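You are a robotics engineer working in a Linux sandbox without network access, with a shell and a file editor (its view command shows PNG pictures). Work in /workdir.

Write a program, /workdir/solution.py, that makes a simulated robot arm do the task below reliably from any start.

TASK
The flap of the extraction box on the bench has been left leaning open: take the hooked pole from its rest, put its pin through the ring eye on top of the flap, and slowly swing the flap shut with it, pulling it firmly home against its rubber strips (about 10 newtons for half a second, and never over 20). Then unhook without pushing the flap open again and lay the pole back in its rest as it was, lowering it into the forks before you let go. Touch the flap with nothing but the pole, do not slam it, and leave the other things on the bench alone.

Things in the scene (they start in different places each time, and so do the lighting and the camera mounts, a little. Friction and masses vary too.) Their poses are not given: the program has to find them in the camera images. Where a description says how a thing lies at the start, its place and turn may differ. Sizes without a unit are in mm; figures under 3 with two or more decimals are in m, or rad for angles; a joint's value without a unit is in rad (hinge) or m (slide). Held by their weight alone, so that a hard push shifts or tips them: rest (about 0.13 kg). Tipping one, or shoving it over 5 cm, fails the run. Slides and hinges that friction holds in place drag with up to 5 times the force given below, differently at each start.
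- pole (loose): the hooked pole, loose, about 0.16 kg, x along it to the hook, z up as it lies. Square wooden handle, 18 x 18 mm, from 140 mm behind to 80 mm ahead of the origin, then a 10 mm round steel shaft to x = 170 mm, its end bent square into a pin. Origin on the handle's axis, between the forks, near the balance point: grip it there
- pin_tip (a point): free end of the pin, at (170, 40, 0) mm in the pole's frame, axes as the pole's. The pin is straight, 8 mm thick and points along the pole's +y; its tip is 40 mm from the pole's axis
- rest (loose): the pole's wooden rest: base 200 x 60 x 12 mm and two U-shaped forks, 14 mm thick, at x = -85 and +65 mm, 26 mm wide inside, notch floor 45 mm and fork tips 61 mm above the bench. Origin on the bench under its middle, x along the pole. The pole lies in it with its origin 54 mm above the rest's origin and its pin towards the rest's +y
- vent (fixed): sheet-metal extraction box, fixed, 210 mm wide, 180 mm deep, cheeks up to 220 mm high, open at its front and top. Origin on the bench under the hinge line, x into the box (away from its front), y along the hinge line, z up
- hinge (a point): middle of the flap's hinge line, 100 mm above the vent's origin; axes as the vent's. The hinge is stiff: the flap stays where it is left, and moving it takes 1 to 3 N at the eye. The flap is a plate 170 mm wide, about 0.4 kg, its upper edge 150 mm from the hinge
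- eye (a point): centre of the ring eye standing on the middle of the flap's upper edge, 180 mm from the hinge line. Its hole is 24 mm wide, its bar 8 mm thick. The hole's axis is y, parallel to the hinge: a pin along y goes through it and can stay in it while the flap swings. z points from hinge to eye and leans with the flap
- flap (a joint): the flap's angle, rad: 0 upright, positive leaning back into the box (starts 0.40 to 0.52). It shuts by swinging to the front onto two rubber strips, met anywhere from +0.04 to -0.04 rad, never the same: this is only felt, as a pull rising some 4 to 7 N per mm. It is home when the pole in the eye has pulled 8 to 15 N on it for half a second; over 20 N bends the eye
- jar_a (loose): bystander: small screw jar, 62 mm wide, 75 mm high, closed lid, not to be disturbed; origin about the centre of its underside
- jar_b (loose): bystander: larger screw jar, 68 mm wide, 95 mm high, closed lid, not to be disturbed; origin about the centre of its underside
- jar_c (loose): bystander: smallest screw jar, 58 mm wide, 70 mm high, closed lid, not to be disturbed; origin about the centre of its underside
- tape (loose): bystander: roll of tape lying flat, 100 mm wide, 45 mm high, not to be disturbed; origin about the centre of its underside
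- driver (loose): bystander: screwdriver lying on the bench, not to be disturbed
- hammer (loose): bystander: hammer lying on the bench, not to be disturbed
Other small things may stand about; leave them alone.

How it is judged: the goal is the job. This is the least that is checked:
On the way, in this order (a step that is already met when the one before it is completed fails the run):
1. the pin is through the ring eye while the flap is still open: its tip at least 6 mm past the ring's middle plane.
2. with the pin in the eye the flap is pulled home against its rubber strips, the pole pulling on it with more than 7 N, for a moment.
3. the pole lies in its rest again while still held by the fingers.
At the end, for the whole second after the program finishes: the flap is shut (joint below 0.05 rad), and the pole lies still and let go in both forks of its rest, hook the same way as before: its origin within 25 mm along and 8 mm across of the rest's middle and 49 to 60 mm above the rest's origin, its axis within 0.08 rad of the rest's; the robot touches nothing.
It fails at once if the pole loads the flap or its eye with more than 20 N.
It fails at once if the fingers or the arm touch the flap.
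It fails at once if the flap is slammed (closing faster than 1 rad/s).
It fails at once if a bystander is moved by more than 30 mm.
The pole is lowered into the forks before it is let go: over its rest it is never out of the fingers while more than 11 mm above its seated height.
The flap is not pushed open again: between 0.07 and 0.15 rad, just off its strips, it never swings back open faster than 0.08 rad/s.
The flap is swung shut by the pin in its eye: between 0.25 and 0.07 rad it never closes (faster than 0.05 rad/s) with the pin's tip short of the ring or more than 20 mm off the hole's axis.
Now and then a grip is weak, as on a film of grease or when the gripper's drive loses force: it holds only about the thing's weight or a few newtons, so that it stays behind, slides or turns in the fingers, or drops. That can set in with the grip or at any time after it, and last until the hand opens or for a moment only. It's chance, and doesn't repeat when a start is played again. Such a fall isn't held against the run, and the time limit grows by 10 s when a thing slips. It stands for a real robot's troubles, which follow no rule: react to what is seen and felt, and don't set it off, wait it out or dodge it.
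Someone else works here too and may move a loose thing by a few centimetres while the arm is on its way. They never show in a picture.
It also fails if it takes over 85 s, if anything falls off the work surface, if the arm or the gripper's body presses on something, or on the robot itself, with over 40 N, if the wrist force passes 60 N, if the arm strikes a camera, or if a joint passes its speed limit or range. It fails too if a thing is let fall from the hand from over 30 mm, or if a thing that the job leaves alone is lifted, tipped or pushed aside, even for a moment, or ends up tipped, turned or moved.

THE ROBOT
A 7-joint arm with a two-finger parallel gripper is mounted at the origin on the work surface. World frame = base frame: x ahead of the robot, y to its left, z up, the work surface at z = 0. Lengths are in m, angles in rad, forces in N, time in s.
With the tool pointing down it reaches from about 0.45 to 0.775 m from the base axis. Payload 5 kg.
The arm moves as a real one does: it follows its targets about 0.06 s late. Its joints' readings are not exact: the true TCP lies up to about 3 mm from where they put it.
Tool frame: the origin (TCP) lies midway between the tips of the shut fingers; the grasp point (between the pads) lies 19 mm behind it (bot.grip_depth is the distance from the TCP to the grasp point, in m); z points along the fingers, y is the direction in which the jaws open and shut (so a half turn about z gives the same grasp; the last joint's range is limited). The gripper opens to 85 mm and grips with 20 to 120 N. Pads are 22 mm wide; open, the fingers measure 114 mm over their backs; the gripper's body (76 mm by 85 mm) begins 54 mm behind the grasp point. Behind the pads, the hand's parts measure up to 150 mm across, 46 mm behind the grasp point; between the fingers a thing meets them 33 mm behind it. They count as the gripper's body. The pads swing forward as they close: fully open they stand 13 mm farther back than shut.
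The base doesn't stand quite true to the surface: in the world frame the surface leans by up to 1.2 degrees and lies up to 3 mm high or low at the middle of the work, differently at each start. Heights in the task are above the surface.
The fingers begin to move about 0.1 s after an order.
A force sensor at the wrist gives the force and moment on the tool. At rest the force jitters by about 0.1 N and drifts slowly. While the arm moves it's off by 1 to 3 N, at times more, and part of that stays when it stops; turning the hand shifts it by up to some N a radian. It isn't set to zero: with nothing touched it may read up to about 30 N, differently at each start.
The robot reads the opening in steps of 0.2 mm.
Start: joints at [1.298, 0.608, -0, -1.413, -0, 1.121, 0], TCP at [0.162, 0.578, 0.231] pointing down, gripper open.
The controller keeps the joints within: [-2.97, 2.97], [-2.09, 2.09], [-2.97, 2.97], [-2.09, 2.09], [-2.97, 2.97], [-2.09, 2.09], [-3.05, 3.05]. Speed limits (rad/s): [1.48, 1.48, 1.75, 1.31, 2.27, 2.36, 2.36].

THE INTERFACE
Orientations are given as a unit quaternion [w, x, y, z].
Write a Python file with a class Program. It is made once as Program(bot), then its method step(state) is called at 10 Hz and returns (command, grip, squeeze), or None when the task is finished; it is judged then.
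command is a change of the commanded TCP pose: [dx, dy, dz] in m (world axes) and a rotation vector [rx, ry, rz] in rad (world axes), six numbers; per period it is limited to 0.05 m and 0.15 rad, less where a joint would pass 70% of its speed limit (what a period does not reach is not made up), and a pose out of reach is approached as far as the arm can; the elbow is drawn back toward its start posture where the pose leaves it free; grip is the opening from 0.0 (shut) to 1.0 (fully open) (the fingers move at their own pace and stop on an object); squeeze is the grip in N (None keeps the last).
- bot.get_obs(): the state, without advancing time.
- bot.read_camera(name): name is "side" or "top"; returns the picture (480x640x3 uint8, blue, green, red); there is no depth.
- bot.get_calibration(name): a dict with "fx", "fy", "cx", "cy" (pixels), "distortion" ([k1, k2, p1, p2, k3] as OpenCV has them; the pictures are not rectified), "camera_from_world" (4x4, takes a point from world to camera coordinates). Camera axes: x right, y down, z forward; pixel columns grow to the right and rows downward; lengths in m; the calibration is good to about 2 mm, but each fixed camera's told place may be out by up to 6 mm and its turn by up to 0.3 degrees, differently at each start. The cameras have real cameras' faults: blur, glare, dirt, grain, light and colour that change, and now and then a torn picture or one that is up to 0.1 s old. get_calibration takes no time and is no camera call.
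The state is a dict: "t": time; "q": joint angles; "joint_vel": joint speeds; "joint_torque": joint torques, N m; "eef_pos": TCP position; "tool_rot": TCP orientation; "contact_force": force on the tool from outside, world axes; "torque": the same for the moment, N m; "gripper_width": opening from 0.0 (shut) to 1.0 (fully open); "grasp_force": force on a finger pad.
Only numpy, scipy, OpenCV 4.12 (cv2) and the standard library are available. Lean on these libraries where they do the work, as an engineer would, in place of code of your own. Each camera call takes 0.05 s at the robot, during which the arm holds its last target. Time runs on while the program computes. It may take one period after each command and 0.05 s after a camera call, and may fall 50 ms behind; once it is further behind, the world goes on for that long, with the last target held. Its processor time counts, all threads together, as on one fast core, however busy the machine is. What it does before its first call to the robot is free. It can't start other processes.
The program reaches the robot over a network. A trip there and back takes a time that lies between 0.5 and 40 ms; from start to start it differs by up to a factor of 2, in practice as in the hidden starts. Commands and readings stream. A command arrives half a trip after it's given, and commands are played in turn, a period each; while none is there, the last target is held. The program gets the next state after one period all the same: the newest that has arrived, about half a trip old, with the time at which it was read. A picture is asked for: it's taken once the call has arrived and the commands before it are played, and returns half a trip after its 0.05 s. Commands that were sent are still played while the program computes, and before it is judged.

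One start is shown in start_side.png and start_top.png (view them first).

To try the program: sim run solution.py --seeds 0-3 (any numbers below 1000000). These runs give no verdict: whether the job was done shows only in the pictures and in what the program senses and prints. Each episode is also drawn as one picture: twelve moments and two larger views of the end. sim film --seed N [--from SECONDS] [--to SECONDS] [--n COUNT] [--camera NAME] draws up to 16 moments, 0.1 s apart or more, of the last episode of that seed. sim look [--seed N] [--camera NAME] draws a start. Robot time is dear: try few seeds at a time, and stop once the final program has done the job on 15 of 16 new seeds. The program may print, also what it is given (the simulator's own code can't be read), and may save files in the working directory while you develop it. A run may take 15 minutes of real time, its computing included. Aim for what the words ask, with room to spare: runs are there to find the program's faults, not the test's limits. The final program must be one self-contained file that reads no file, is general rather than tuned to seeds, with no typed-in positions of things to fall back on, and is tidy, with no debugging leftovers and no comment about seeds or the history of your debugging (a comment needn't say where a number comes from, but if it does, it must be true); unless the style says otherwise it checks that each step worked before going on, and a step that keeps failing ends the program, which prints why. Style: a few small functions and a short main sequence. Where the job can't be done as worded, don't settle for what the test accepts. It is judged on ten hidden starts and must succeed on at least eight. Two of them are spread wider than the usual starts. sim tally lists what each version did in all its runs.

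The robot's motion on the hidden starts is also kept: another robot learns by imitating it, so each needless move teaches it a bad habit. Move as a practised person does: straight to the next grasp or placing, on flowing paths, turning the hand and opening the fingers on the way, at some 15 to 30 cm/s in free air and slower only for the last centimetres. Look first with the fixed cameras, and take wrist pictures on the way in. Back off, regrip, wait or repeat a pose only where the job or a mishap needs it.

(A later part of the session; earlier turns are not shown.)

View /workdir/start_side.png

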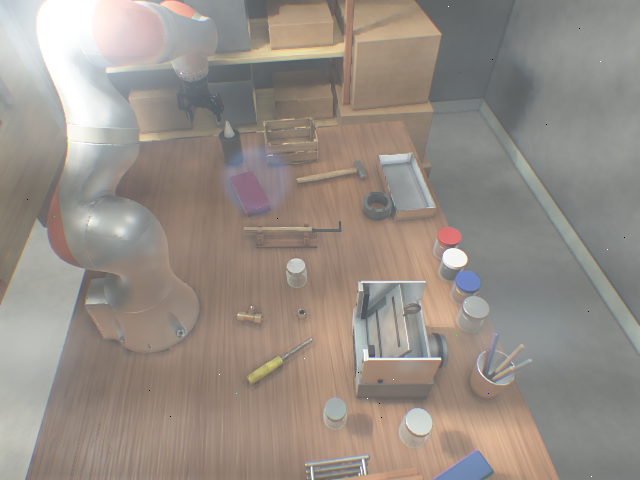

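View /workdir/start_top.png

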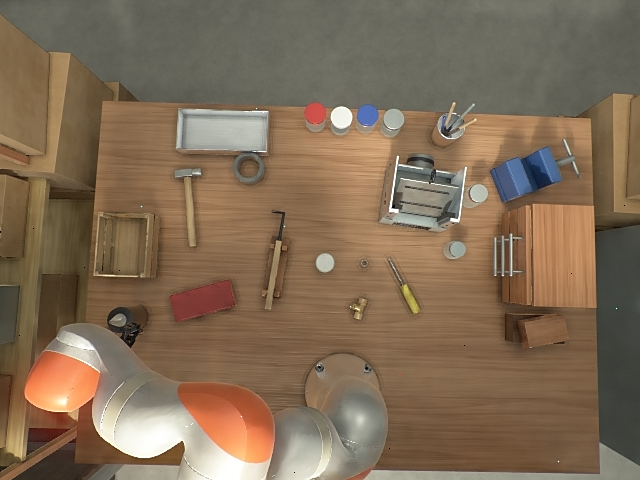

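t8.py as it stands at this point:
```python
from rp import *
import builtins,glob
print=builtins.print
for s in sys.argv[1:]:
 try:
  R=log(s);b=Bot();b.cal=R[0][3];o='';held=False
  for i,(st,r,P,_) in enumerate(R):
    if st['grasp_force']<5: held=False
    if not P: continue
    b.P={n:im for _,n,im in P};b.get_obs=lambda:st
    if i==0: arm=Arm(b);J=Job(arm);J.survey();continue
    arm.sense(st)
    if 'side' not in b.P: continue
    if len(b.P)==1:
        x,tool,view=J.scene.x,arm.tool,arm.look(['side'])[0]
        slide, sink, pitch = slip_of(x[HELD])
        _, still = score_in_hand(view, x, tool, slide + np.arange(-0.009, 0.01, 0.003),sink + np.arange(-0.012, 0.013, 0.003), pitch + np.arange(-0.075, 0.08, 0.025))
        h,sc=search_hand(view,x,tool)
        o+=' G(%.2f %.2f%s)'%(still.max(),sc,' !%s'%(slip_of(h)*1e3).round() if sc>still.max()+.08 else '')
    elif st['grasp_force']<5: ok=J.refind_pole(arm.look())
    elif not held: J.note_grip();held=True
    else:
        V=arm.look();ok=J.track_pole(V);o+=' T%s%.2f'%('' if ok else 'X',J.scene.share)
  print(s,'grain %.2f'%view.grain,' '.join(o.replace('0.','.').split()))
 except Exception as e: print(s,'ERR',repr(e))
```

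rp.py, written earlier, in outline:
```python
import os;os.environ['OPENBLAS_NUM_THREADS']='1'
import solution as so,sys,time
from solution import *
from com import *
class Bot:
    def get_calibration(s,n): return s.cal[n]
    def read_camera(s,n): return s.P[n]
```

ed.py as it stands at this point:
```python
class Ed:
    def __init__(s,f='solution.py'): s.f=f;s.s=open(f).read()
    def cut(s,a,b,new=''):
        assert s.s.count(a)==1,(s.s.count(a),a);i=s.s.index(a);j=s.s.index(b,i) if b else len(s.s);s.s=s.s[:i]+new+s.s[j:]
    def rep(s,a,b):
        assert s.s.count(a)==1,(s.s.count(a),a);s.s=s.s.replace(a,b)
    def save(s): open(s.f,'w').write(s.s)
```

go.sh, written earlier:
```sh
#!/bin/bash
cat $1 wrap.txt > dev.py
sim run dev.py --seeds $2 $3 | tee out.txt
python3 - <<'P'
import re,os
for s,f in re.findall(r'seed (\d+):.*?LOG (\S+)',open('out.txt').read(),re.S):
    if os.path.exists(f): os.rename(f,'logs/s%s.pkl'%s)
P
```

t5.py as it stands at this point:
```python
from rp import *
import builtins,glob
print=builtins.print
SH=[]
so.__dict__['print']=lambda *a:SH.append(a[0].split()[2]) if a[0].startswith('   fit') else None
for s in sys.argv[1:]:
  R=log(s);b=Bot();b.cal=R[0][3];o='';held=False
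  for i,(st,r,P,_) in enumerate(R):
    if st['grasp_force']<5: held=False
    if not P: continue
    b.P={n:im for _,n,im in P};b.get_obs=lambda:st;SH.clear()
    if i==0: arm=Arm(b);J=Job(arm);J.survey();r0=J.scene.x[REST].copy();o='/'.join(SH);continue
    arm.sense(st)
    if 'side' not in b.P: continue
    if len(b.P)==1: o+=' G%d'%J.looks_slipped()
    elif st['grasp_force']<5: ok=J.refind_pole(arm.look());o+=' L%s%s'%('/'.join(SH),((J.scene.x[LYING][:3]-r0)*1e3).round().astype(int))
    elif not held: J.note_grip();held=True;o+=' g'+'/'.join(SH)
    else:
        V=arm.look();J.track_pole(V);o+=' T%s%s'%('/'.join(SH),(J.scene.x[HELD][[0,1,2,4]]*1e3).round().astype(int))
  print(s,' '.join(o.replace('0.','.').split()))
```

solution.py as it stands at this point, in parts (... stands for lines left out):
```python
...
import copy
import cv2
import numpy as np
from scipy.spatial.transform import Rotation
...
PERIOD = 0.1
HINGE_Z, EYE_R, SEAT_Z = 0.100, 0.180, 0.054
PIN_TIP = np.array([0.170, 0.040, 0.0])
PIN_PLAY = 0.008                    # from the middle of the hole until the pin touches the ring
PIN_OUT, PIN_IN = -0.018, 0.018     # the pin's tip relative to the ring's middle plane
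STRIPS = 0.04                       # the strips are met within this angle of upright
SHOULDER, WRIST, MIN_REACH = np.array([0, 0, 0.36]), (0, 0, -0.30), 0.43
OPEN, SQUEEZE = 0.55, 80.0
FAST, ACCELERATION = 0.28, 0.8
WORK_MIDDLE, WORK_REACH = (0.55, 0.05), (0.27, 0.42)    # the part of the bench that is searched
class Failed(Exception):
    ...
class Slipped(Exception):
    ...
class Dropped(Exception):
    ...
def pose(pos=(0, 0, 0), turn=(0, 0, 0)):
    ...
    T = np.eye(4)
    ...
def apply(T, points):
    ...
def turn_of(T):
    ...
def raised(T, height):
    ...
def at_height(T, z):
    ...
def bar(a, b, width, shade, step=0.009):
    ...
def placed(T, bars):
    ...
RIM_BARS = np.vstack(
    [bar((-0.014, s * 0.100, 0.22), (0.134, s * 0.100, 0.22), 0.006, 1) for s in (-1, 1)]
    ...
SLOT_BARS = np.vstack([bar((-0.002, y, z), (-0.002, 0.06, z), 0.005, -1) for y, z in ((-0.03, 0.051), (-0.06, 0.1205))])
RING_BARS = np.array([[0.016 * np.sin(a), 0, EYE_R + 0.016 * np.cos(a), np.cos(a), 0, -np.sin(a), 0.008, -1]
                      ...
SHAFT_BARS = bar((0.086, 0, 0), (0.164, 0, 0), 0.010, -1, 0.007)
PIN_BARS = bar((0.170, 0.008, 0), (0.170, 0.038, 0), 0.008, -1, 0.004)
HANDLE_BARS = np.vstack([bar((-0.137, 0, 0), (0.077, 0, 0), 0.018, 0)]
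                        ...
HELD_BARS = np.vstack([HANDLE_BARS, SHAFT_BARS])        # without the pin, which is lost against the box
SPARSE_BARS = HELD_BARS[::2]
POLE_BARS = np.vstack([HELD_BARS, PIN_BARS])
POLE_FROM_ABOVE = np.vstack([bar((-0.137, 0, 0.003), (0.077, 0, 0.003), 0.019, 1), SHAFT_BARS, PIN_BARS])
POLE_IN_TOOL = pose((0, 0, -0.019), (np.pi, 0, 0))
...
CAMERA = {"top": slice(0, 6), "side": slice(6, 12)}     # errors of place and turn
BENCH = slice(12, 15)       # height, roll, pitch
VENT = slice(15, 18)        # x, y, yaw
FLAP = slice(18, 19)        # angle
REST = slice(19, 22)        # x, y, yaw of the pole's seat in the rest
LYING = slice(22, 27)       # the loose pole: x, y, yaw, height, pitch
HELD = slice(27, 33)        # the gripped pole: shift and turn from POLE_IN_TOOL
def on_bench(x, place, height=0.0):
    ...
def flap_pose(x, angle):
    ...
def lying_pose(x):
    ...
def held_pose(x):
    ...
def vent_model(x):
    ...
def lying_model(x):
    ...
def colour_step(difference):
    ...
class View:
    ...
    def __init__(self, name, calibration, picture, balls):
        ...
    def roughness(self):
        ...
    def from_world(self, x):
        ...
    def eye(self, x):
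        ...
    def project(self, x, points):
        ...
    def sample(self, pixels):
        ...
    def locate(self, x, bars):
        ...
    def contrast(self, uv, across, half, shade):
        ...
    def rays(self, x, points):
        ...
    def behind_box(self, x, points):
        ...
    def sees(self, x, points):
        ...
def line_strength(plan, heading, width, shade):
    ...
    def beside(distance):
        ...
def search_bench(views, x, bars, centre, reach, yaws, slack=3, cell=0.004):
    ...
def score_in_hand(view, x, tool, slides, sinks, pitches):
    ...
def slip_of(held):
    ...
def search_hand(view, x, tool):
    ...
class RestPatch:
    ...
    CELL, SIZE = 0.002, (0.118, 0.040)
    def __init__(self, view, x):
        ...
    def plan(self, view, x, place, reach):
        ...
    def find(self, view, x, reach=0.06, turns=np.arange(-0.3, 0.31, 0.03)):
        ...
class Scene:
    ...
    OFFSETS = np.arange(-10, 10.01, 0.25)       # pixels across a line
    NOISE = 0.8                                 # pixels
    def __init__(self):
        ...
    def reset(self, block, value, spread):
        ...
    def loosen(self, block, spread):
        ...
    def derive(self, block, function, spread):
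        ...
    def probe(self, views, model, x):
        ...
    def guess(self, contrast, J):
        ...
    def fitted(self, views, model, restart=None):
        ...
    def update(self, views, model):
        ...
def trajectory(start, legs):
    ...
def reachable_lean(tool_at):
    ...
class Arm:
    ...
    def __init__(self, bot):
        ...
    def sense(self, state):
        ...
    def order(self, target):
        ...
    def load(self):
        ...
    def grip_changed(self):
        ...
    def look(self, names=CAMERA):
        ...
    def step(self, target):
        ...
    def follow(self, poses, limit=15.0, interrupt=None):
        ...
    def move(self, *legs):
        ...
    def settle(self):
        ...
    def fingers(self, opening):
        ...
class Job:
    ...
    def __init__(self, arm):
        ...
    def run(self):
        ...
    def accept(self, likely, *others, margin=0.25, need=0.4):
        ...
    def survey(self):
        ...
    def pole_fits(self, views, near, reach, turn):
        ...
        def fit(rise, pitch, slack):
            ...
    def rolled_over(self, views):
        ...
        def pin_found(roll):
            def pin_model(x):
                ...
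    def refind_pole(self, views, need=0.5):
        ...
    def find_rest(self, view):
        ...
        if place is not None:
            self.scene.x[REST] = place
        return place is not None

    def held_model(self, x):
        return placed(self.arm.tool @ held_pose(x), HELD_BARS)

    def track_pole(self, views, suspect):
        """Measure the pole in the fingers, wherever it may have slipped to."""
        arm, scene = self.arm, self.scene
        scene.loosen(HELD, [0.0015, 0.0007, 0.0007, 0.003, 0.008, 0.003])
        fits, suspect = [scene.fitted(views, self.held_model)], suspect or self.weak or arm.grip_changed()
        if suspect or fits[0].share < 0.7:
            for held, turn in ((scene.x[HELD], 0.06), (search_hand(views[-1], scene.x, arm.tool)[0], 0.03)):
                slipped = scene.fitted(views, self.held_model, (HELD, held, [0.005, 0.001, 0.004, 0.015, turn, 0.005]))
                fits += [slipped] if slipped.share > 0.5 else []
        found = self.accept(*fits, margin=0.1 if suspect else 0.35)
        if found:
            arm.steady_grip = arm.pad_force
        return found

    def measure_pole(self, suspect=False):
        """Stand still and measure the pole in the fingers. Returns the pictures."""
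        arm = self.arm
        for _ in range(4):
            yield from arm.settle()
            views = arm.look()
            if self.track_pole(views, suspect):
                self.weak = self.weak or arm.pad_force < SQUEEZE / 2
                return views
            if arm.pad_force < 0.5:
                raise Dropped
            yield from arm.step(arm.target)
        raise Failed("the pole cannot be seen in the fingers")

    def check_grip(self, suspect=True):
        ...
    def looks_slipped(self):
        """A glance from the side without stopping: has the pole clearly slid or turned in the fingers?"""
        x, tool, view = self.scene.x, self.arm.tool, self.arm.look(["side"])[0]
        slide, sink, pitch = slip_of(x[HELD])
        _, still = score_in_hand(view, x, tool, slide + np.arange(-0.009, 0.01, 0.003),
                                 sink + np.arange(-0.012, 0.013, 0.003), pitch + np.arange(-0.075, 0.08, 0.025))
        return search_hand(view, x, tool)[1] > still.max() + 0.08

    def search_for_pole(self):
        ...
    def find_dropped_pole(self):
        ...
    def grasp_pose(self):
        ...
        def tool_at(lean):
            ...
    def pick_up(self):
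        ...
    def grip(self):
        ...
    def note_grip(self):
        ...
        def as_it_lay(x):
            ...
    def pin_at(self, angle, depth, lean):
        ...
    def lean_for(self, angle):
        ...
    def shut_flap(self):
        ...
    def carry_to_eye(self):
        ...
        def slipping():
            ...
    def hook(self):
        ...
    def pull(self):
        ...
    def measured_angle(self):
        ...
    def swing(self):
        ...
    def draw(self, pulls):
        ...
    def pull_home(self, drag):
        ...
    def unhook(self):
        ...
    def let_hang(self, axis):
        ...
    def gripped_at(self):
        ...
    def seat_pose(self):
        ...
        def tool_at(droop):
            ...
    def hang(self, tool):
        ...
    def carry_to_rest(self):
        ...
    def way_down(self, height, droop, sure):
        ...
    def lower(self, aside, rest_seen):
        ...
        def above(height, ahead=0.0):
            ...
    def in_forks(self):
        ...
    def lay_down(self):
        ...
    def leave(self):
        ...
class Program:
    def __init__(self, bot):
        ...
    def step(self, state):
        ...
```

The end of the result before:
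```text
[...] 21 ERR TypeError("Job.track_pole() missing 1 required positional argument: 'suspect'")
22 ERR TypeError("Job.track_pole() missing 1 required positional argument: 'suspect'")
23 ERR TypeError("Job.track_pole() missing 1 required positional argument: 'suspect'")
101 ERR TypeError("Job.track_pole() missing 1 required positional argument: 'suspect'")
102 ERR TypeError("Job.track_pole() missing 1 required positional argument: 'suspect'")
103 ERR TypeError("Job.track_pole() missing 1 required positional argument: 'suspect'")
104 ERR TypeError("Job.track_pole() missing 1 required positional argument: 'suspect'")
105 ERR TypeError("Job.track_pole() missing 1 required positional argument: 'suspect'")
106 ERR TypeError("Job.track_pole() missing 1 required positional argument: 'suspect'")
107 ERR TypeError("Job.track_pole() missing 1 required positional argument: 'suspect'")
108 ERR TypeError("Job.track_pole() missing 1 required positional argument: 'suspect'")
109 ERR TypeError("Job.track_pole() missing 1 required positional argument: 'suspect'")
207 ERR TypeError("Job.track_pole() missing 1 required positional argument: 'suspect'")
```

```bash
cd /workdir && sed -i 's/track_pole(V)/track_pole(V,False)/' t8.py t5.py; ls logs | grep '^s' | sed 's/^s//;s/.pkl//' | xargs -P 4 -n 4 python3 t8.py | sort -n
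```

```text
0 ERR NameError("name 'view' is not defined")
1 ERR NameError("name 'view' is not defined")
4 grain 0.11 G(.51 .48) T.78 G(.47 .47) T.74 T.70
5 grain 0.06 G(.70 .71) T.78 T.78 T.93 G(.70 .70) T.85 T.89 G(.73 .70) T.78 T.89 G(.78 .76) T.92
6 grain 0.05 G(.61 .71 ![ 24.0 1.0 131.0]) T.90 G(.61 .64) T.83 T.87
7 grain 0.03 G(.75 .72) T.70 G(.66 .63) T.88 T.91
8 grain 0.03 G(.74 .75) T.93 G(.64 .66) G(.66 .64) T.94
9 grain 0.03 G(.86 .84) T.85 G(.72 .63) G(.70 .73) T.92
10 grain 0.03 G(.82 .83) T.90 G(.69 .62) G(.69 .69) T.94
11 grain 0.03 G(.85 .85) T.90 G(.68 .61) G(.82 .81) T.97
12 grain 0.03 G(.74 .73) T.82 G(.60 .56) G(.62 .60) T.90
13 grain 0.03 G(.87 .87) T.81 G(.77 .65) G(.77 .66) T.90
14 grain 0.05 G(.78 .77) T.57 G(.54 .55) G(.59 .53) T.91
15 grain 0.03 G(.57 .55) T.85 T.76 G(.62 .56) G(.70 .71) T.86
16 grain 0.04 G(.71 .69) T.77 G(.75 .66) G(.79 .79) T.94
17 grain 0.08 G(.73 .72) T.94 T.68 G(.50 .46) G(.58 .51) T.92
18 grain 0.04 G(.78 .75) T.84 G(.62 .54) G(.75 .69) T.95
19 grain 0.03 G(.74 .72) T.69 G(.66 .66) G(.78 .79) T.91
20 grain 0.03 G(.80 .81) T.80 G(.63 .62) G(.69 .66) T.97
21 grain 0.10 T.62 T.70 G(.42 .49) T.71 T.66 G(.50 .44) G(.66 .68) T.63
22 grain 0.03 G(.85 .86) T.69 G(.77 .76) G(.74 .72) T.95
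23 grain 0.05 G(.75 .71) T.69 G(.56 .53) G(.67 .60) T.93
101 grain 0.03 T.98 T.96 G(.81 .82) T.98 T.89 G(.69 .67) G(.73 .71) T.93
102 grain 0.03 G(.85 .85) T.84 T.78 G(.86 .87) T.76 G(.66 .67) G(.75 .74) T.91
103 grain 0.04 G(.76 .74) T.94 T.78 T.84 G(.62 .62) G(.52 .53) T.68 TX.68 T.84 T.57 T.58 T.88 G(.69 .68) T.81 G(.56 .57) T.94
104 grain 0.03 G(.86 .86) T.80 T.80 G(.86 .85) T.97 T.77 G(.70 .63) G(.80 .78) T.98
105 grain 0.04 G(.76 .79) T.94 G(.58 .66) T.69 T.66 G(.65 .58)
106 grain 0.03 G(.88 .88) T.76 G(.77 .71) G(.82 .75) T.85
107 grain 0.03 G(.74 .72) TX.93
108 grain 0.03 G(.80 .81) T.69 G(.70 .69) G(.75 .74) T.70 T.67 G(.16 .79 ![ .0 -18.0 14.0]) T.86 T.77 T.83 T.80 T.85 T.67
109 grain 0.03 G(.85 .86) T.95
207 grain 0.13 G(.50 .50) T.41 G(.26 .38 ![ -33.0 2.0 134.0]) TX.41 TX.41 TX.41 TX.41
```

```bash
cd /workdir && cat > t9.py <<'P'
from rp import *
import builtins
print=builtins.print
R=log('207');b=Bot();b.cal=R[0][3];held=False;acc=[]
for i,(st,r,P,_) in enumerate(R):
    if not P: continue
    b.P={n:im for _,n,im in P};b.get_obs=lambda:st
    if i==0: arm=Arm(b);J=Job(arm);J.survey();continue
    arm.sense(st)
    if len(b.P)==1: continue
    elif st['grasp_force']<5: ok=J.refind_pole(arm.look())
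    elif not held: J.note_grip();held=True
    elif st['t']<10: J.track_pole(arm.look(),False)
    else:
        acc.append(b.P);b.P={n:np.mean([a[n] for a in acc],0) for n in b.P}
        V=arm.look();S=J.scene.fitted(V,J.held_model);print(len(acc),[v.grain for v in V],S.share,S.x[HELD]*1e3,[J.scene.fitted([v],J.held_model).share for v in V],search_hand(V[1],J.scene.x,arm.tool))
P
python3 t9.py
```

```text
1 [np.float32(0.04450005), np.float32(0.13136911)] 0.24384899295441656 [ 1.1  0.4  1.7 -0.0 -2.1 -3.8] [np.float64(0.3702661434357033), np.float64(0.2142796526250111)] (array([ 0.0,  0.0, -0.0,  0.0,  1.3,  0.0]), np.float64(0.39678906865397734))
2 [np.float32(0.034750976), np.float32(0.09587964)] 0.256086232697258 [ 1.0  0.4  1.8 -0.0 -2.3 -3.7] [np.float64(0.36832770487834043), np.float64(0.22823179503867208)] (array([ 0.0,  0.0, -0.0,  0.0,  1.3,  0.0]), np.float64(0.3733765820622225))
3 [np.float32(0.030268004), np.float32(0.08016625)] 0.2509662966560747 [ 1.1  0.4  1.8 -0.0 -2.0 -3.8] [np.float64(0.36484144396860246), np.float64(0.22425432816769142)] (array([-0.0,  0.0,  0.1,  0.0,  1.3,  0.0]), np.float64(0.3875092953018615))
4 [np.float32(0.0275437), np.float32(0.06999858)] 0.22896470646380326 [ 1.1  0.4  1.7 -0.0 -1.8 -3.8] [np.float64(0.3722290878660775), np.float64(0.19730422913767656)] (array([-0.0,  0.0,  0.1,  0.0,  1.3,  0.0]), np.float64(0.4018976188627519))
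```

```bash
cd /workdir && cat >> t9.py <<'P'
def dr2(v,x,bars,im):
    uv=v.project(x,bars[:,:3]);c=(uv.min(0)+uv.max(0))/2;z=zoom(np.uint8(im),c,70,6);se=v.sees(x,bars[:,:3])
    for p,s in zip((uv-c+70)*6,se): cv2.circle(z,tuple(np.rint(p).astype(int)),2,(0,0,255) if s else (255,0,0),-1)
    return z
x=J.scene.x;bars=np.vstack([J.held_model(x),placed(on_bench(x,x[VENT]),RIM_BARS)])
cv2.imwrite('a.png',np.hstack([dr2(v,x,bars,b.P[v.name]) for v in V]))
print(x[:15]*1e3)
P
python3 t9.py | tail -1
```

View /workdir/a.png

```text
[ 0.2  1.4 -1.4 -1.0 -0.2  0.7  0.6 -1.0  2.5 -0.2 -0.8  0.5  0.0 -2.1 14.6]
```

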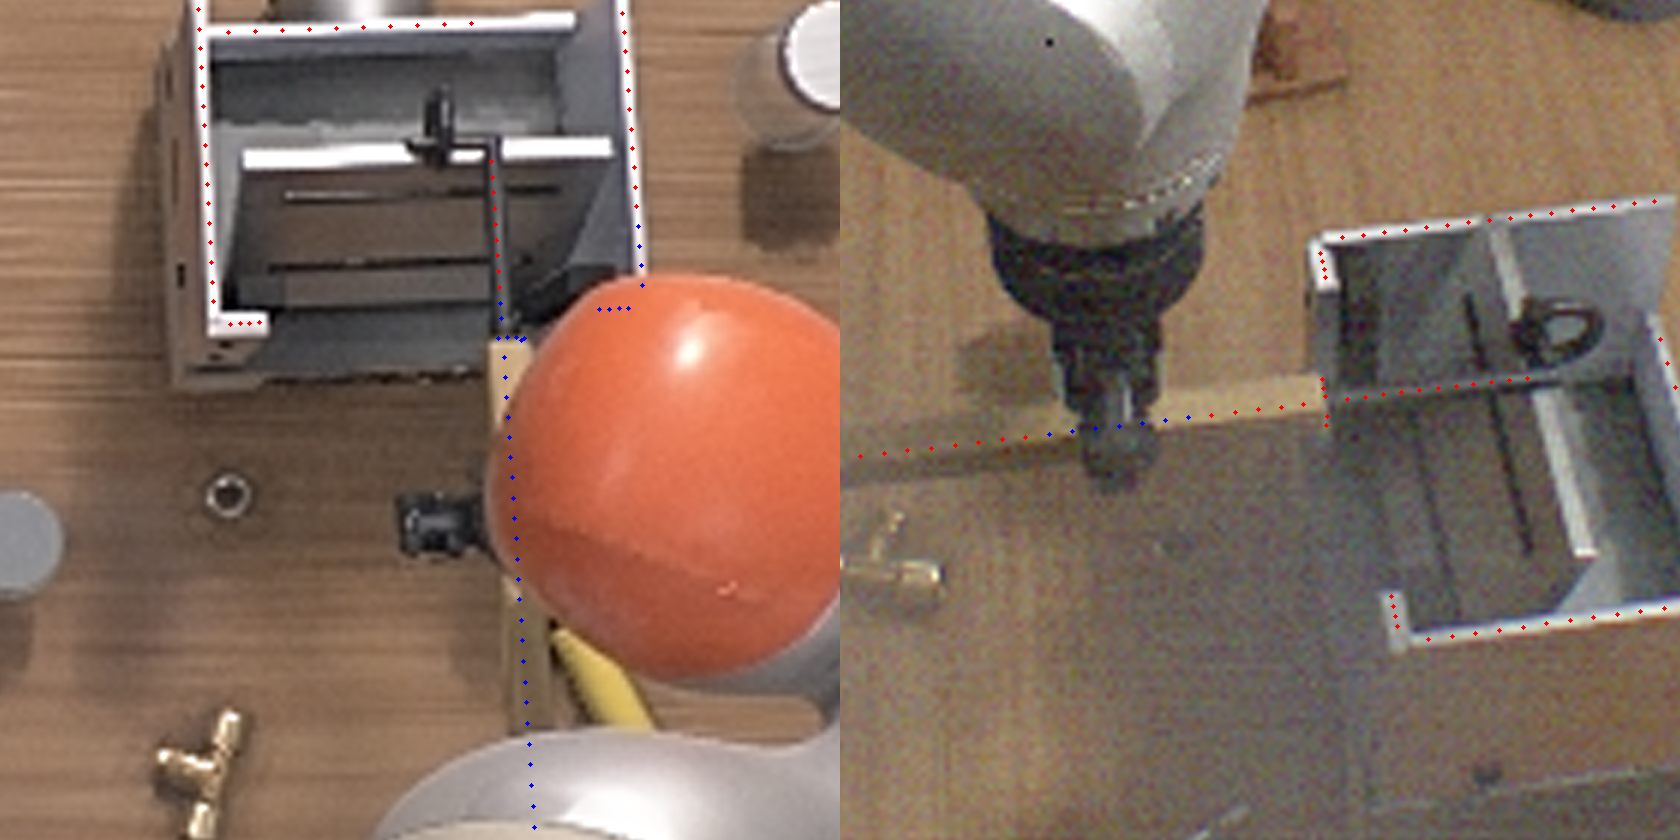

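```bash
cd /workdir && python3 - <<'P'
from ed import Ed
e=Ed('dbg.py')
e.rep('return search_hand(view, x, tool)[1] > still.max() + 0.08','return search_hand(view, x, tool)[1] > max(still.max() + 0.08, 0.45)')
e.rep('def track_pole(self, views, suspect):','def track_pole(self, views, suspect, need):')
e.rep('margin=0.1 if suspect else 0.35)','margin=0.1 if suspect else 0.35, need=need)')
e.rep('''        """Stand still and measure the pole in the fingers. Returns the pictures."""
        arm = self.arm
        for _ in range(4):
''','''        """Stand still and measure the pole in the fingers. Returns the pictures.

        A pole that shows only faintly, twice, is taken to be in place if the fingers have felt no change.
        """
        arm = self.arm
        for attempt in range(4):
''')
e.rep('''            if self.track_pole(views, suspect):
''','''            faint_will_do = attempt > 0 and not (self.weak or arm.grip_changed())
            if self.track_pole(views, suspect, 0.15 if faint_will_do else 0.4):
''')
e.save()
P
cp solution.py sol_prev.py; grep -v '#DBG' dbg.py > solution.py; diff sol_prev.py solution.py; ./go.sh dbg.py 207
```

```text
644c644
<     def track_pole(self, views, suspect):
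---
>     def track_pole(self, views, suspect, need):
653c653
<         found = self.accept(*fits, margin=0.1 if suspect else 0.35)
---
>         found = self.accept(*fits, margin=0.1 if suspect else 0.35, need=need)
659c659,662
<         """Stand still and measure the pole in the fingers. Returns the pictures."""
---
>         """Stand still and measure the pole in the fingers. Returns the pictures.
> 
>         A pole that shows only faintly, twice, is taken to be in place if the fingers have felt no change.
>         """
661c664
<         for _ in range(4):
---
>         for attempt in range(4):
664c667,668
<             if self.track_pole(views, suspect):
---
>             faint_will_do = attempt > 0 and not (self.weak or arm.grip_changed())
>             if self.track_pole(views, suspect, 0.15 if faint_will_do else 0.4):
686c690
<         return search_hand(view, x, tool)[1] > still.max() + 0.08
---
>         return search_hand(view, x, tool)[1] > max(still.max() + 0.08, 0.45)
seed 207: ran (25.45 s, 0.89 s of it while the program computed)
  peaks (forces smoothed over 0.04 s; joint_speed as a share of its limit): {'wrist_N': 15.39, 'joint_speed': 0.35}
  printed:
    LOG /workdir/logs/2be137.pkl
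       fit vent_model 0.87 n=180
       fit lying_model 0.84 n=102
       fit lying_model 0.74 n=65
       fit lying_model 0.76 n=65
       pole moved [-0.      0.0004 -0.0005]
       fit held_model 0.69 n=43
       fit held_model 0.41 n=48
       fit held_model 0.42 n=48
       fit held_model 0.33 n=17
       t 8.7 held [ 0.0009  0.0007  0.0018 -0.     -0.0006 -0.0032] pad 78
       fit vent_model 0.86 n=163
       correction [ 0.      0.0007 -0.0022] 0.479
       fit held_model 0.26 n=47
       fit held_model 0.31 n=47
       fit held_model 0.29 n=7
       t 11.0 held [ 0.0009  0.0007  0.0017 -0.     -0.0005 -0.0031] pad 78
       fit held_model 0.27 n=47
       fit held_model 0.35 n=47
       t 11.3 held [ 0.0006  0.0005  0.0022 -0.      0.0016 -0.0054] pad 78
       drag 4.0
       rest top 0.44 spread [1 1 1]
         moved [ 0.0005  0.0006 -0.0037]
       home at 0.012 pull 10.5 t 15.8
       fit held_model 0.67 n=43
       fit held_model 0.68 n=43
       fit held_model 0.69 n=43
       t 20.1 held [ 0.0001  0.0007  0.0024  0.      0.0046 -0.0053] pad 78
       rest side 0.19 spread [2 2 1]
       seated at 0.0007 load 16.7
       fit vent_model 0.77 n=182
       fit lying_model 0.77 n=65
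       fit lying_model 0.74 n=65
       fit lying_model 0.76 n=65
       fit lying_model 0.72 n=65
       end [ 0.0002  0.     -0.     -0.0002  0.0304]
    done: flap pulled home with 10.5 N, pole back in its rest
seed 207 drawn, picture: /workdir/pics/film_71_207.png
1 run
```

```bash
cd /workdir && sim run solution.py --seeds 210-217
```

```text
seed 210: ran (23.71 s, 0.82 s of it while the program computed)
  peaks (forces smoothed over 0.04 s; joint_speed as a share of its limit): {'wrist_N': 12.63, 'joint_speed': 0.4}
  printed:
    done: flap pulled home with 10.3 N, pole back in its rest
seed 211: ran (23.84 s, 0.74 s of it while the program computed)
  peaks (forces smoothed over 0.04 s; joint_speed as a share of its limit): {'wrist_N': 13.08, 'joint_speed': 0.38}
  printed:
    done: flap pulled home with 10.4 N, pole back in its rest
seed 212: ran (24.12 s, 0.99 s of it while the program computed)
  peaks (forces smoothed over 0.04 s; joint_speed as a share of its limit): {'wrist_N': 14.95, 'joint_speed': 0.37}
  printed:
    done: flap pulled home with 10.2 N, pole back in its rest
seed 213: ran (23.93 s, 0.82 s of it while the program computed)
  peaks (forces smoothed over 0.04 s; joint_speed as a share of its limit): {'wrist_N': 13.45, 'joint_speed': 0.38}
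  printed:
    done: flap pulled home with 10.5 N, pole back in its rest
seed 214: ran (25.31 s, 0.78 s of it while the program computed)
  peaks (forces smoothed over 0.04 s; joint_speed as a share of its limit): {'wrist_N': 13.31, 'joint_speed': 0.34}
  printed:
    done: flap pulled home with 10.6 N, pole back in its rest
seed 215: ran (25.96 s, 0.77 s of it while the program computed)
  peaks (forces smoothed over 0.04 s; joint_speed as a share of its limit): {'wrist_N': 11.03, 'joint_speed': 0.36}
  printed:
    done: flap pulled home with 10.6 N, pole back in its rest
seed 216: ran (23.88 s, 1.06 s of it while the program computed)
  peaks (forces smoothed over 0.04 s; joint_speed as a share of its limit): {'wrist_N': 15.1, 'joint_speed': 0.39}
  printed:
    done: flap pulled home with 10.6 N, pole back in its rest
seed 217: ran (23.74 s, 0.92 s of it while the program computed)
  peaks (forces smoothed over 0.04 s; joint_speed as a share of its limit): {'wrist_N': 15.65, 'joint_speed': 0.39}
  printed:
    done: flap pulled home with 10.4 N, pole back in its rest
seed 210 drawn, picture: /workdir/pics/film_79_210.png
seed 211 drawn, picture: /workdir/pics/film_79_211.png
seed 212 drawn, picture: /workdir/pics/film_79_212.png
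seed 213 drawn, picture: /workdir/pics/film_79_213.png
seed 214 drawn, picture: /workdir/pics/film_79_214.png
seed 215 drawn, picture: /workdir/pics/film_79_215.png
seed 216 drawn, picture: /workdir/pics/film_79_216.png
seed 217 drawn, picture: /workdir/pics/film_79_217.png
8 run
```

```bash
cd /workdir && sim run solution.py --seeds 218-225
```

```text
seed 218: ran (25.57 s, 0.83 s of it while the program computed)
  peaks (forces smoothed over 0.04 s; joint_speed as a share of its limit): {'wrist_N': 10.5, 'joint_speed': 0.35}
  printed:
    done: flap pulled home with 10.6 N, pole back in its rest
seed 219: ran (26.05 s, 0.86 s of it while the program computed)
  peaks (forces smoothed over 0.04 s; joint_speed as a share of its limit): {'wrist_N': 11.01, 'joint_speed': 0.33}
  printed:
    done: flap pulled home with 10.3 N, pole back in its rest
seed 220: ran (26.06 s, 0.77 s of it while the program computed)
  peaks (forces smoothed over 0.04 s; joint_speed as a share of its limit): {'wrist_N': 12.79, 'joint_speed': 0.35}
  printed:
    done: flap pulled home with 10.7 N, pole back in its rest
seed 221: ran (24.78 s, 0.81 s of it while the program computed)
  peaks (forces smoothed over 0.04 s; joint_speed as a share of its limit): {'wrist_N': 15.16, 'joint_speed': 0.39}
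  printed:
    done: flap pulled home with 10.4 N, pole back in its rest
seed 222: ran (23.36 s, 0.9 s of it while the program computed)
  peaks (forces smoothed over 0.04 s; joint_speed as a share of its limit): {'wrist_N': 12.14, 'joint_speed': 0.35}
  printed:
    done: flap pulled home with 10.5 N, pole back in its rest
seed 223: ran (23.07 s, 0.88 s of it while the program computed)
  peaks (forces smoothed over 0.04 s; joint_speed as a share of its limit): {'wrist_N': 12.78, 'joint_speed': 0.35}
  printed:
    done: flap pulled home with 10.5 N, pole back in its rest
seed 224: ran (22.96 s, 0.92 s of it while the program computed)
  peaks (forces smoothed over 0.04 s; joint_speed as a share of its limit): {'wrist_N': 11.67, 'joint_speed': 0.32}
  printed:
    done: flap pulled home with 10.5 N, pole back in its rest
seed 225: ran (16.47 s, 0.79 s of it while the program computed)
  peaks (forces smoothed over 0.04 s; joint_speed as a share of its limit): {'wrist_N': 12.24, 'joint_speed': 0.39}
  printed:
    stopped: the pin would not go through the eye
seed 218 drawn, picture: /workdir/pics/film_87_218.png
seed 219 drawn, picture: /workdir/pics/film_87_219.png
seed 220 drawn, picture: /workdir/pics/film_87_220.png
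seed 221 drawn, picture: /workdir/pics/film_87_221.png
seed 222 drawn, picture: /workdir/pics/film_87_222.png
seed 223 drawn, picture: /workdir/pics/film_87_223.png
seed 224 drawn, picture: /workdir/pics/film_87_224.png
seed 225 drawn, picture: /workdir/pics/film_87_225.png
8 run
```

View /workdir/pics/film_87_225.png

```bash
cd /workdir && python3 - <<'P'
import cv2,glob,numpy as np
L=[]
for s in range(210,225):
    f=sorted(glob.glob('pics/film_*_%d.png'%s))[-1];im=cv2.imread(f)
    z=cv2.resize(im[675+110:675+390,600+170:600+450],None,fx=1.4,fy=1.4,interpolation=cv2.INTER_CUBIC);cv2.putText(z,str(s),(5,22),0,.8,(0,255,0),2);L.append(z)
cv2.imwrite('b.png',np.vstack([np.hstack(L[i:i+5]) for i in (0,5,10)]))
P
```

View /workdir/b.png

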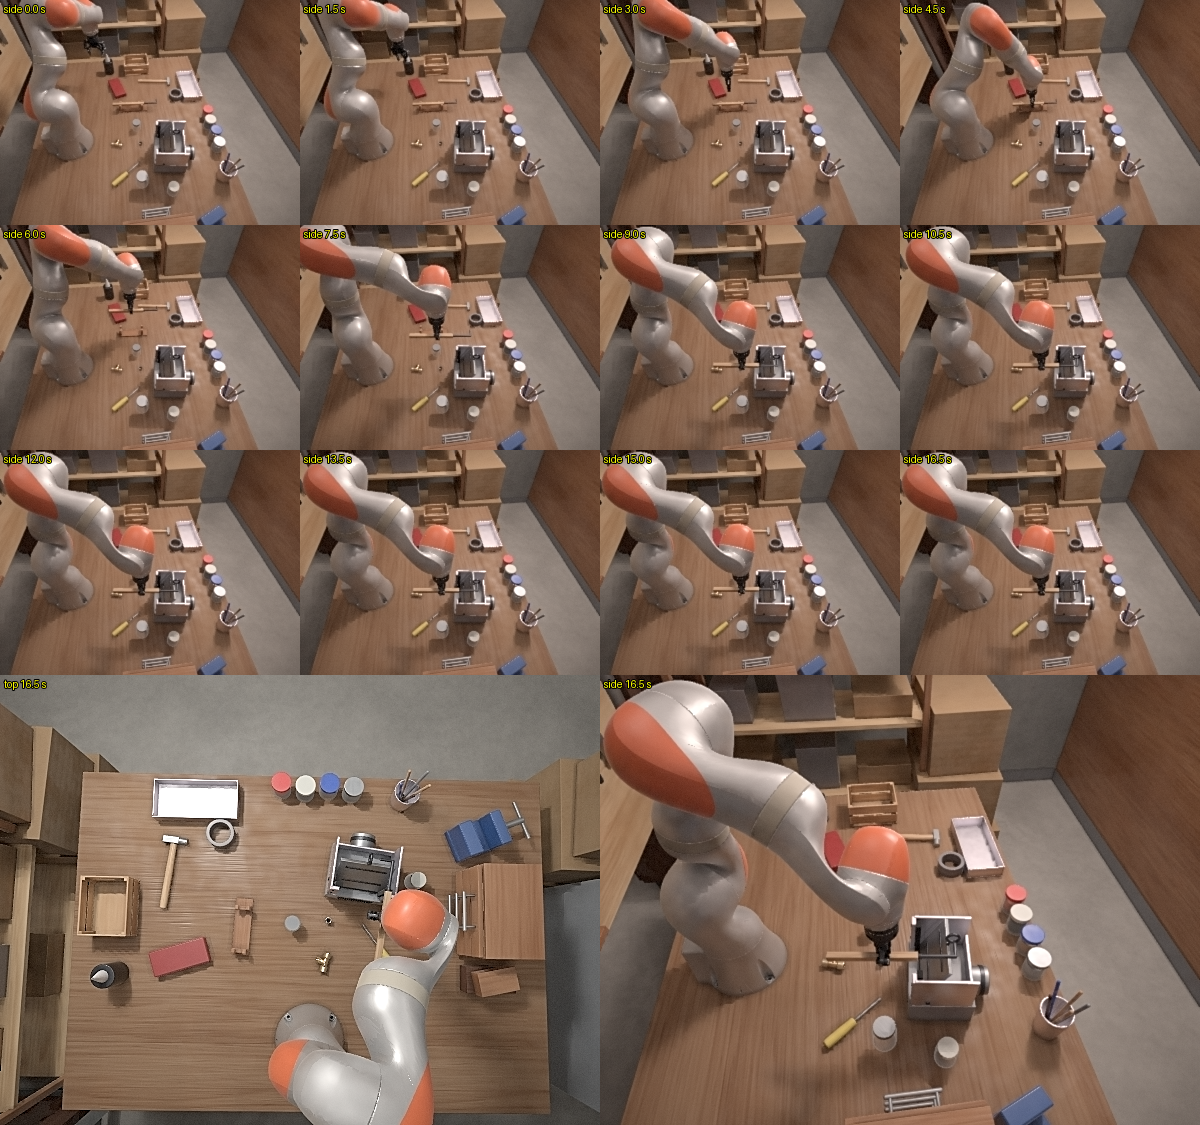

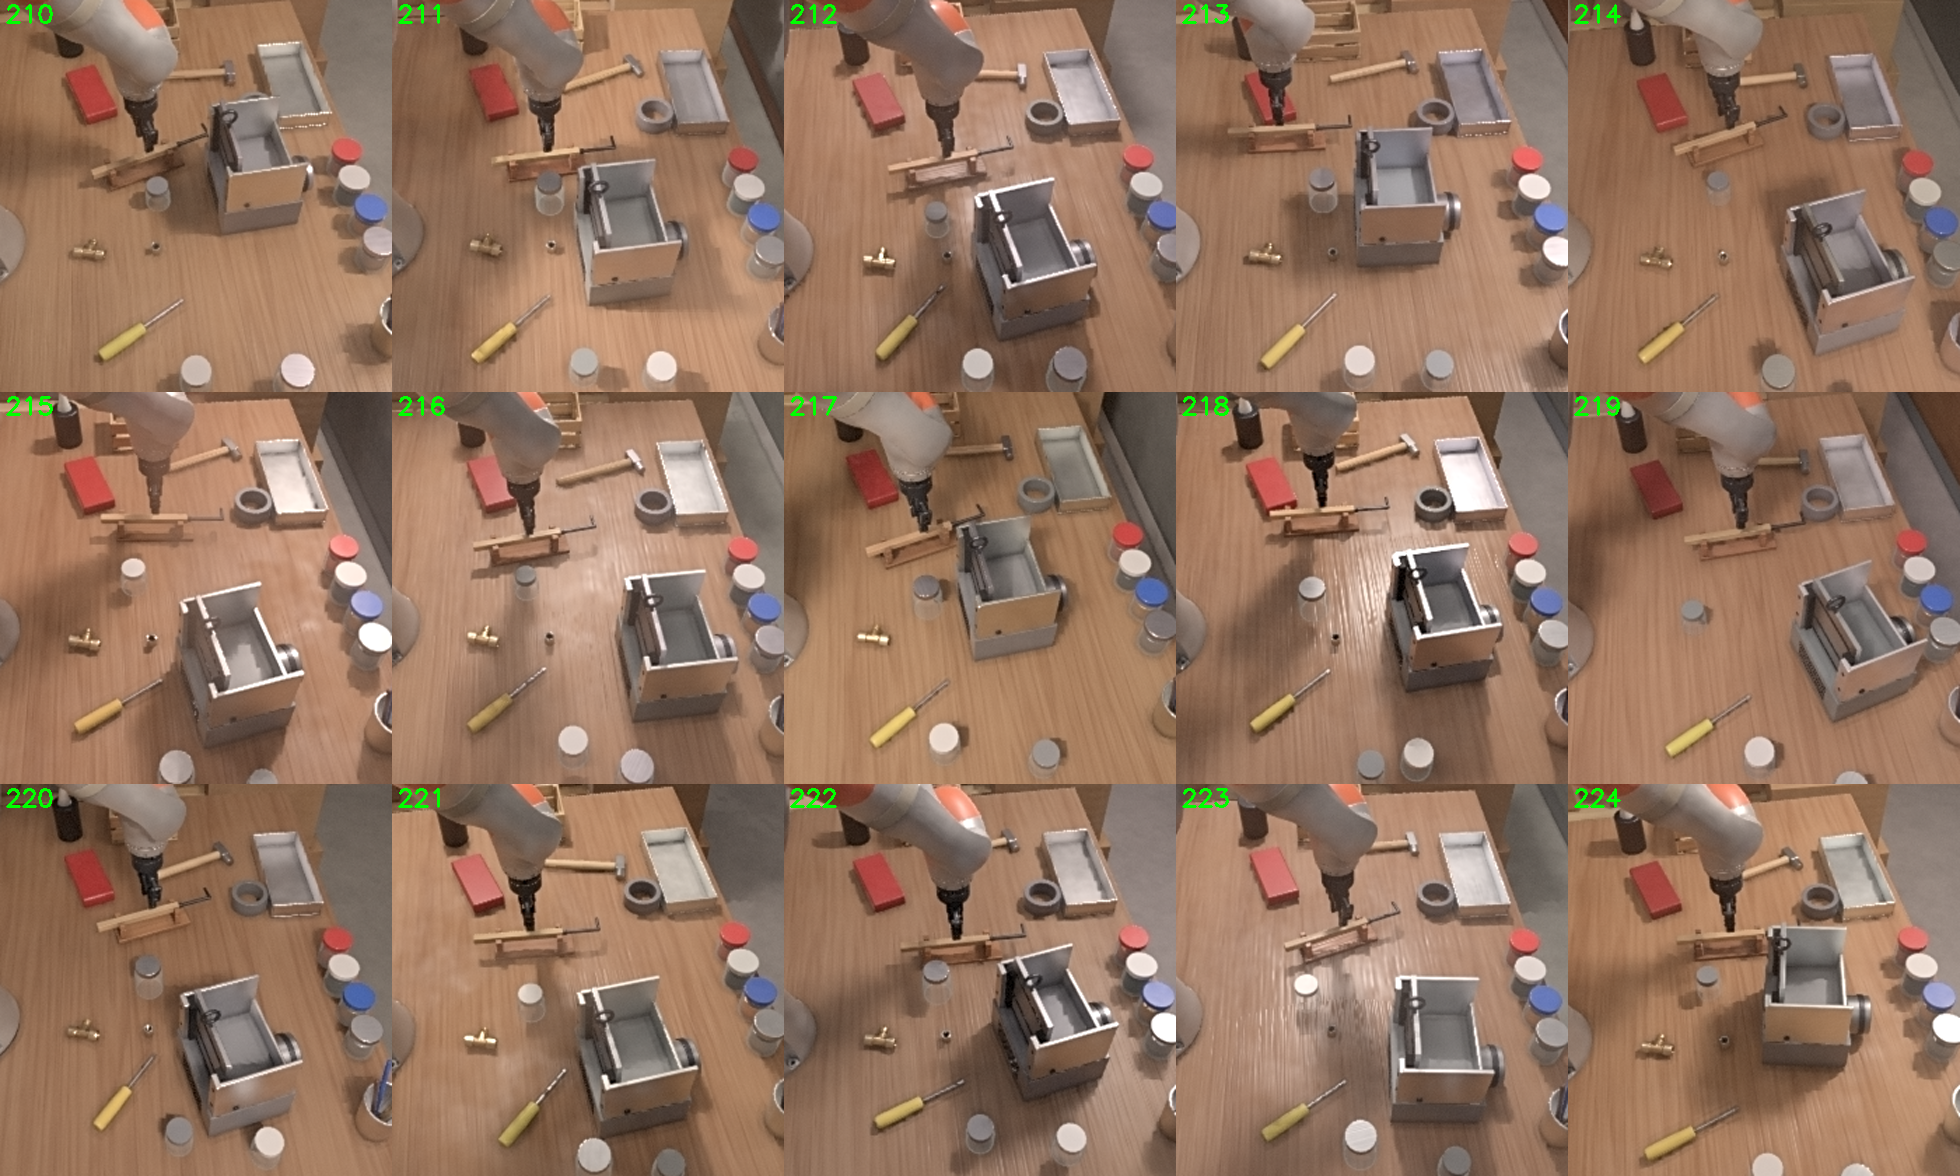

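```bash
cd /workdir && sim film --seed 225 --from 8.9 --to 10.4 --n 4 --camera side; sim film --seed 225 --from 8.9 --to 10.4 --n 4 --camera top; sim tally | tail -15; grep -n -i 'seed\|DBG\|open(' solution.py; awk 'length>120' solution.py
```

```text
picture: /workdir/pics/part_3_225.png
picture: /workdir/pics/part_4_225.png
versions 1-14: 51 runs
version 15, dev.py: 1 runs, on seeds 104; peak wrist force 12 N, highest fall 0 mm, largest shift of a thing to be left alone 0 mm
version 16, dev.py: 1 runs, on seeds 107; peak wrist force 11 N, highest fall 131 mm, largest shift of a thing to be left alone 7 mm
version 17, dev.py: 1 runs, on seeds 21; peak wrist force 42 N, highest fall 0 mm, largest shift of a thing to be left alone 0 mm
version 18, dev.py: 1 runs, on seeds 104; peak wrist force 14 N, highest fall 0 mm, largest shift of a thing to be left alone 0 mm
version 19, dev.py: 1 runs, on seeds 21; peak wrist force 12 N, highest fall 0 mm, largest shift of a thing to be left alone 0 mm
version 20, dev.py: 1 runs, on seeds 108; peak wrist force 65 N, highest fall 58 mm, largest shift of a thing to be left alone 17 mm
version 21, dev.py: 1 runs, on seeds 109; peak wrist force 13 N, highest fall 75 mm, largest shift of a thing to be left alone 48 mm
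version 22, dev.py: 1 runs, on seeds 14; peak wrist force 25 N, highest fall 0 mm, largest shift of a thing to be left alone 0 mm
version 23, solution.py: 10 runs, on seeds 200-209; peak wrist force 20 N, highest fall 0 mm, largest shift of a thing to be left alone 0 mm
version 24, dev.py: 1 runs, on seeds 207; peak wrist force 8 N, highest fall 0 mm, largest shift of a thing to be left alone 0 mm
version 25, dev.py: 1 runs, on seeds 207; peak wrist force 15 N, highest fall 0 mm, largest shift of a thing to be left alone 0 mm
version 26, solution.py as it stands: 16 runs, on seeds 210-225; peak wrist force 16 N, highest fall 0 mm, largest shift of a thing to be left alone 0 mm
```

View /workdir/pics/part_3_225.png

View /workdir/pics/part_4_225.png

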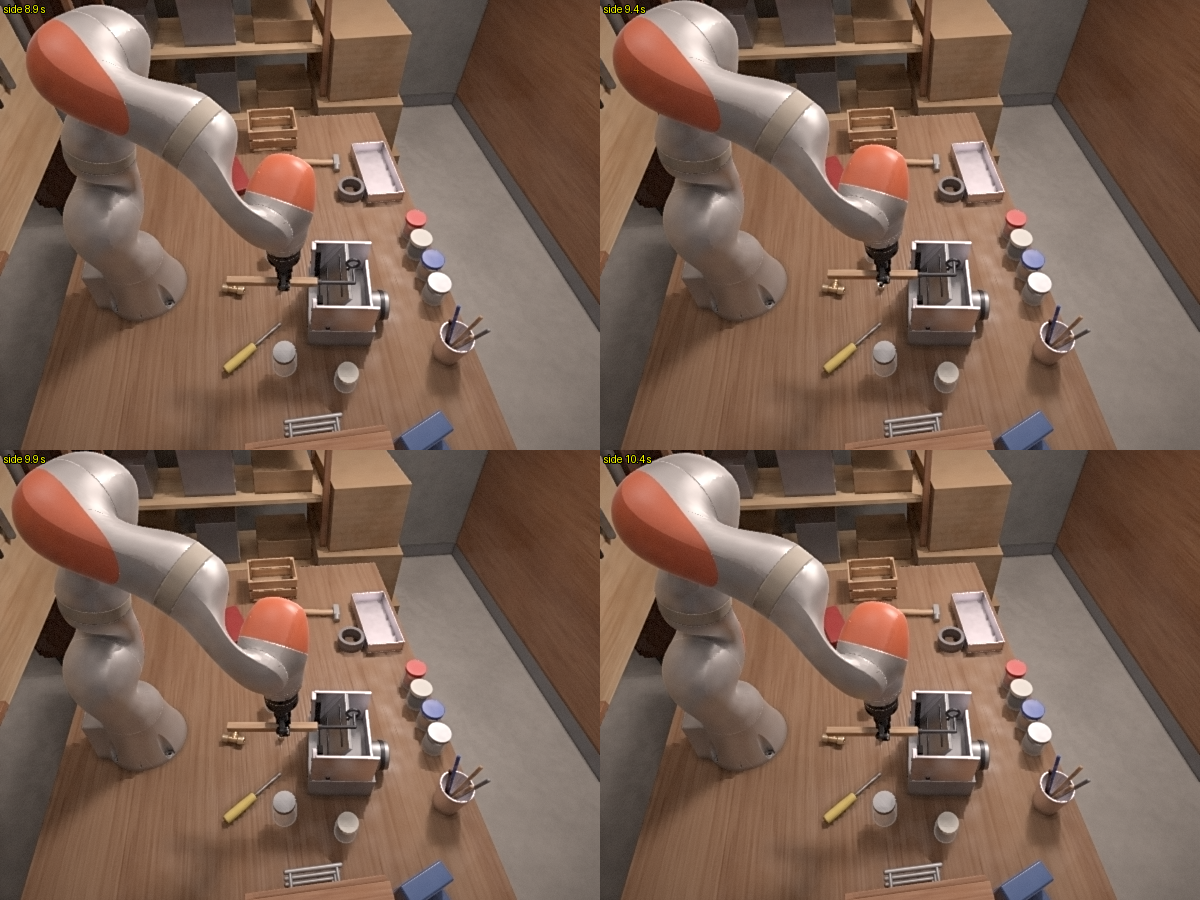

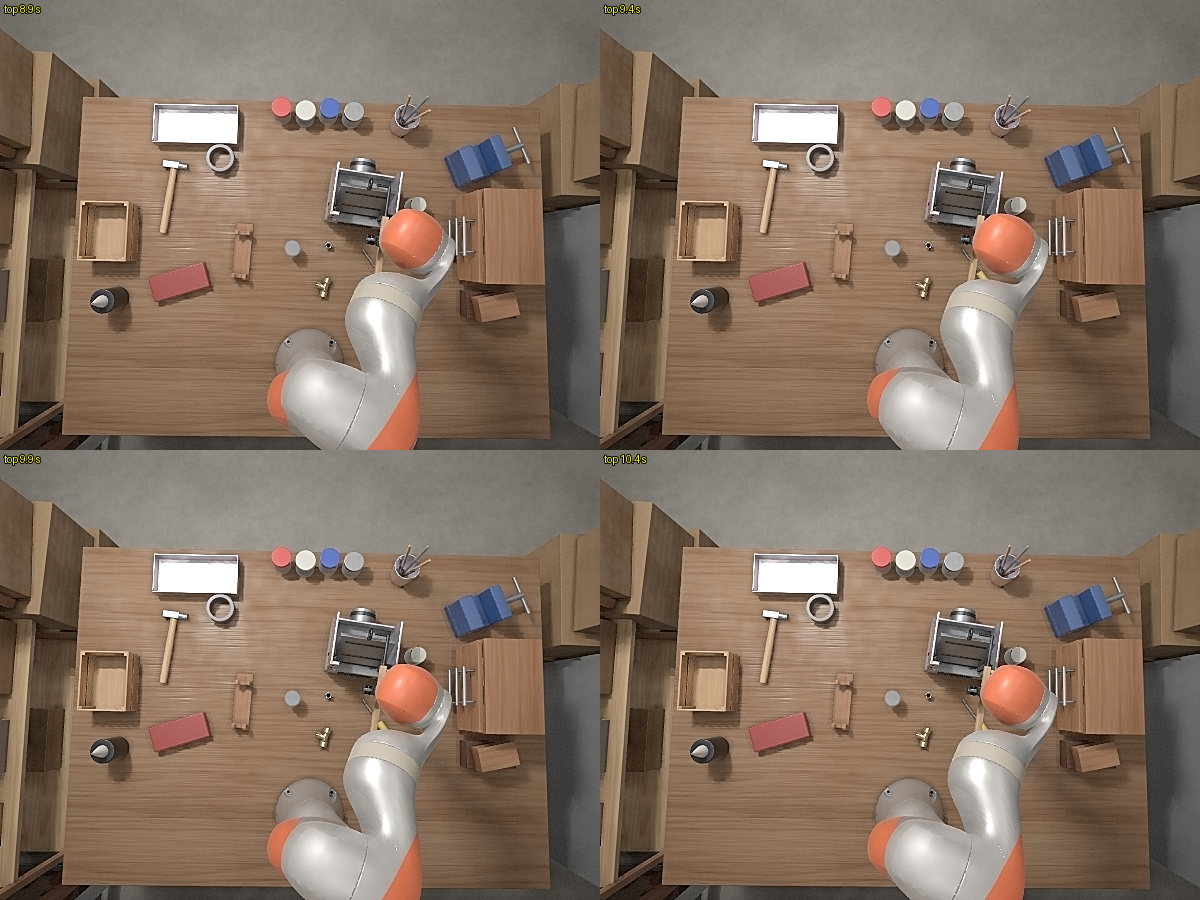

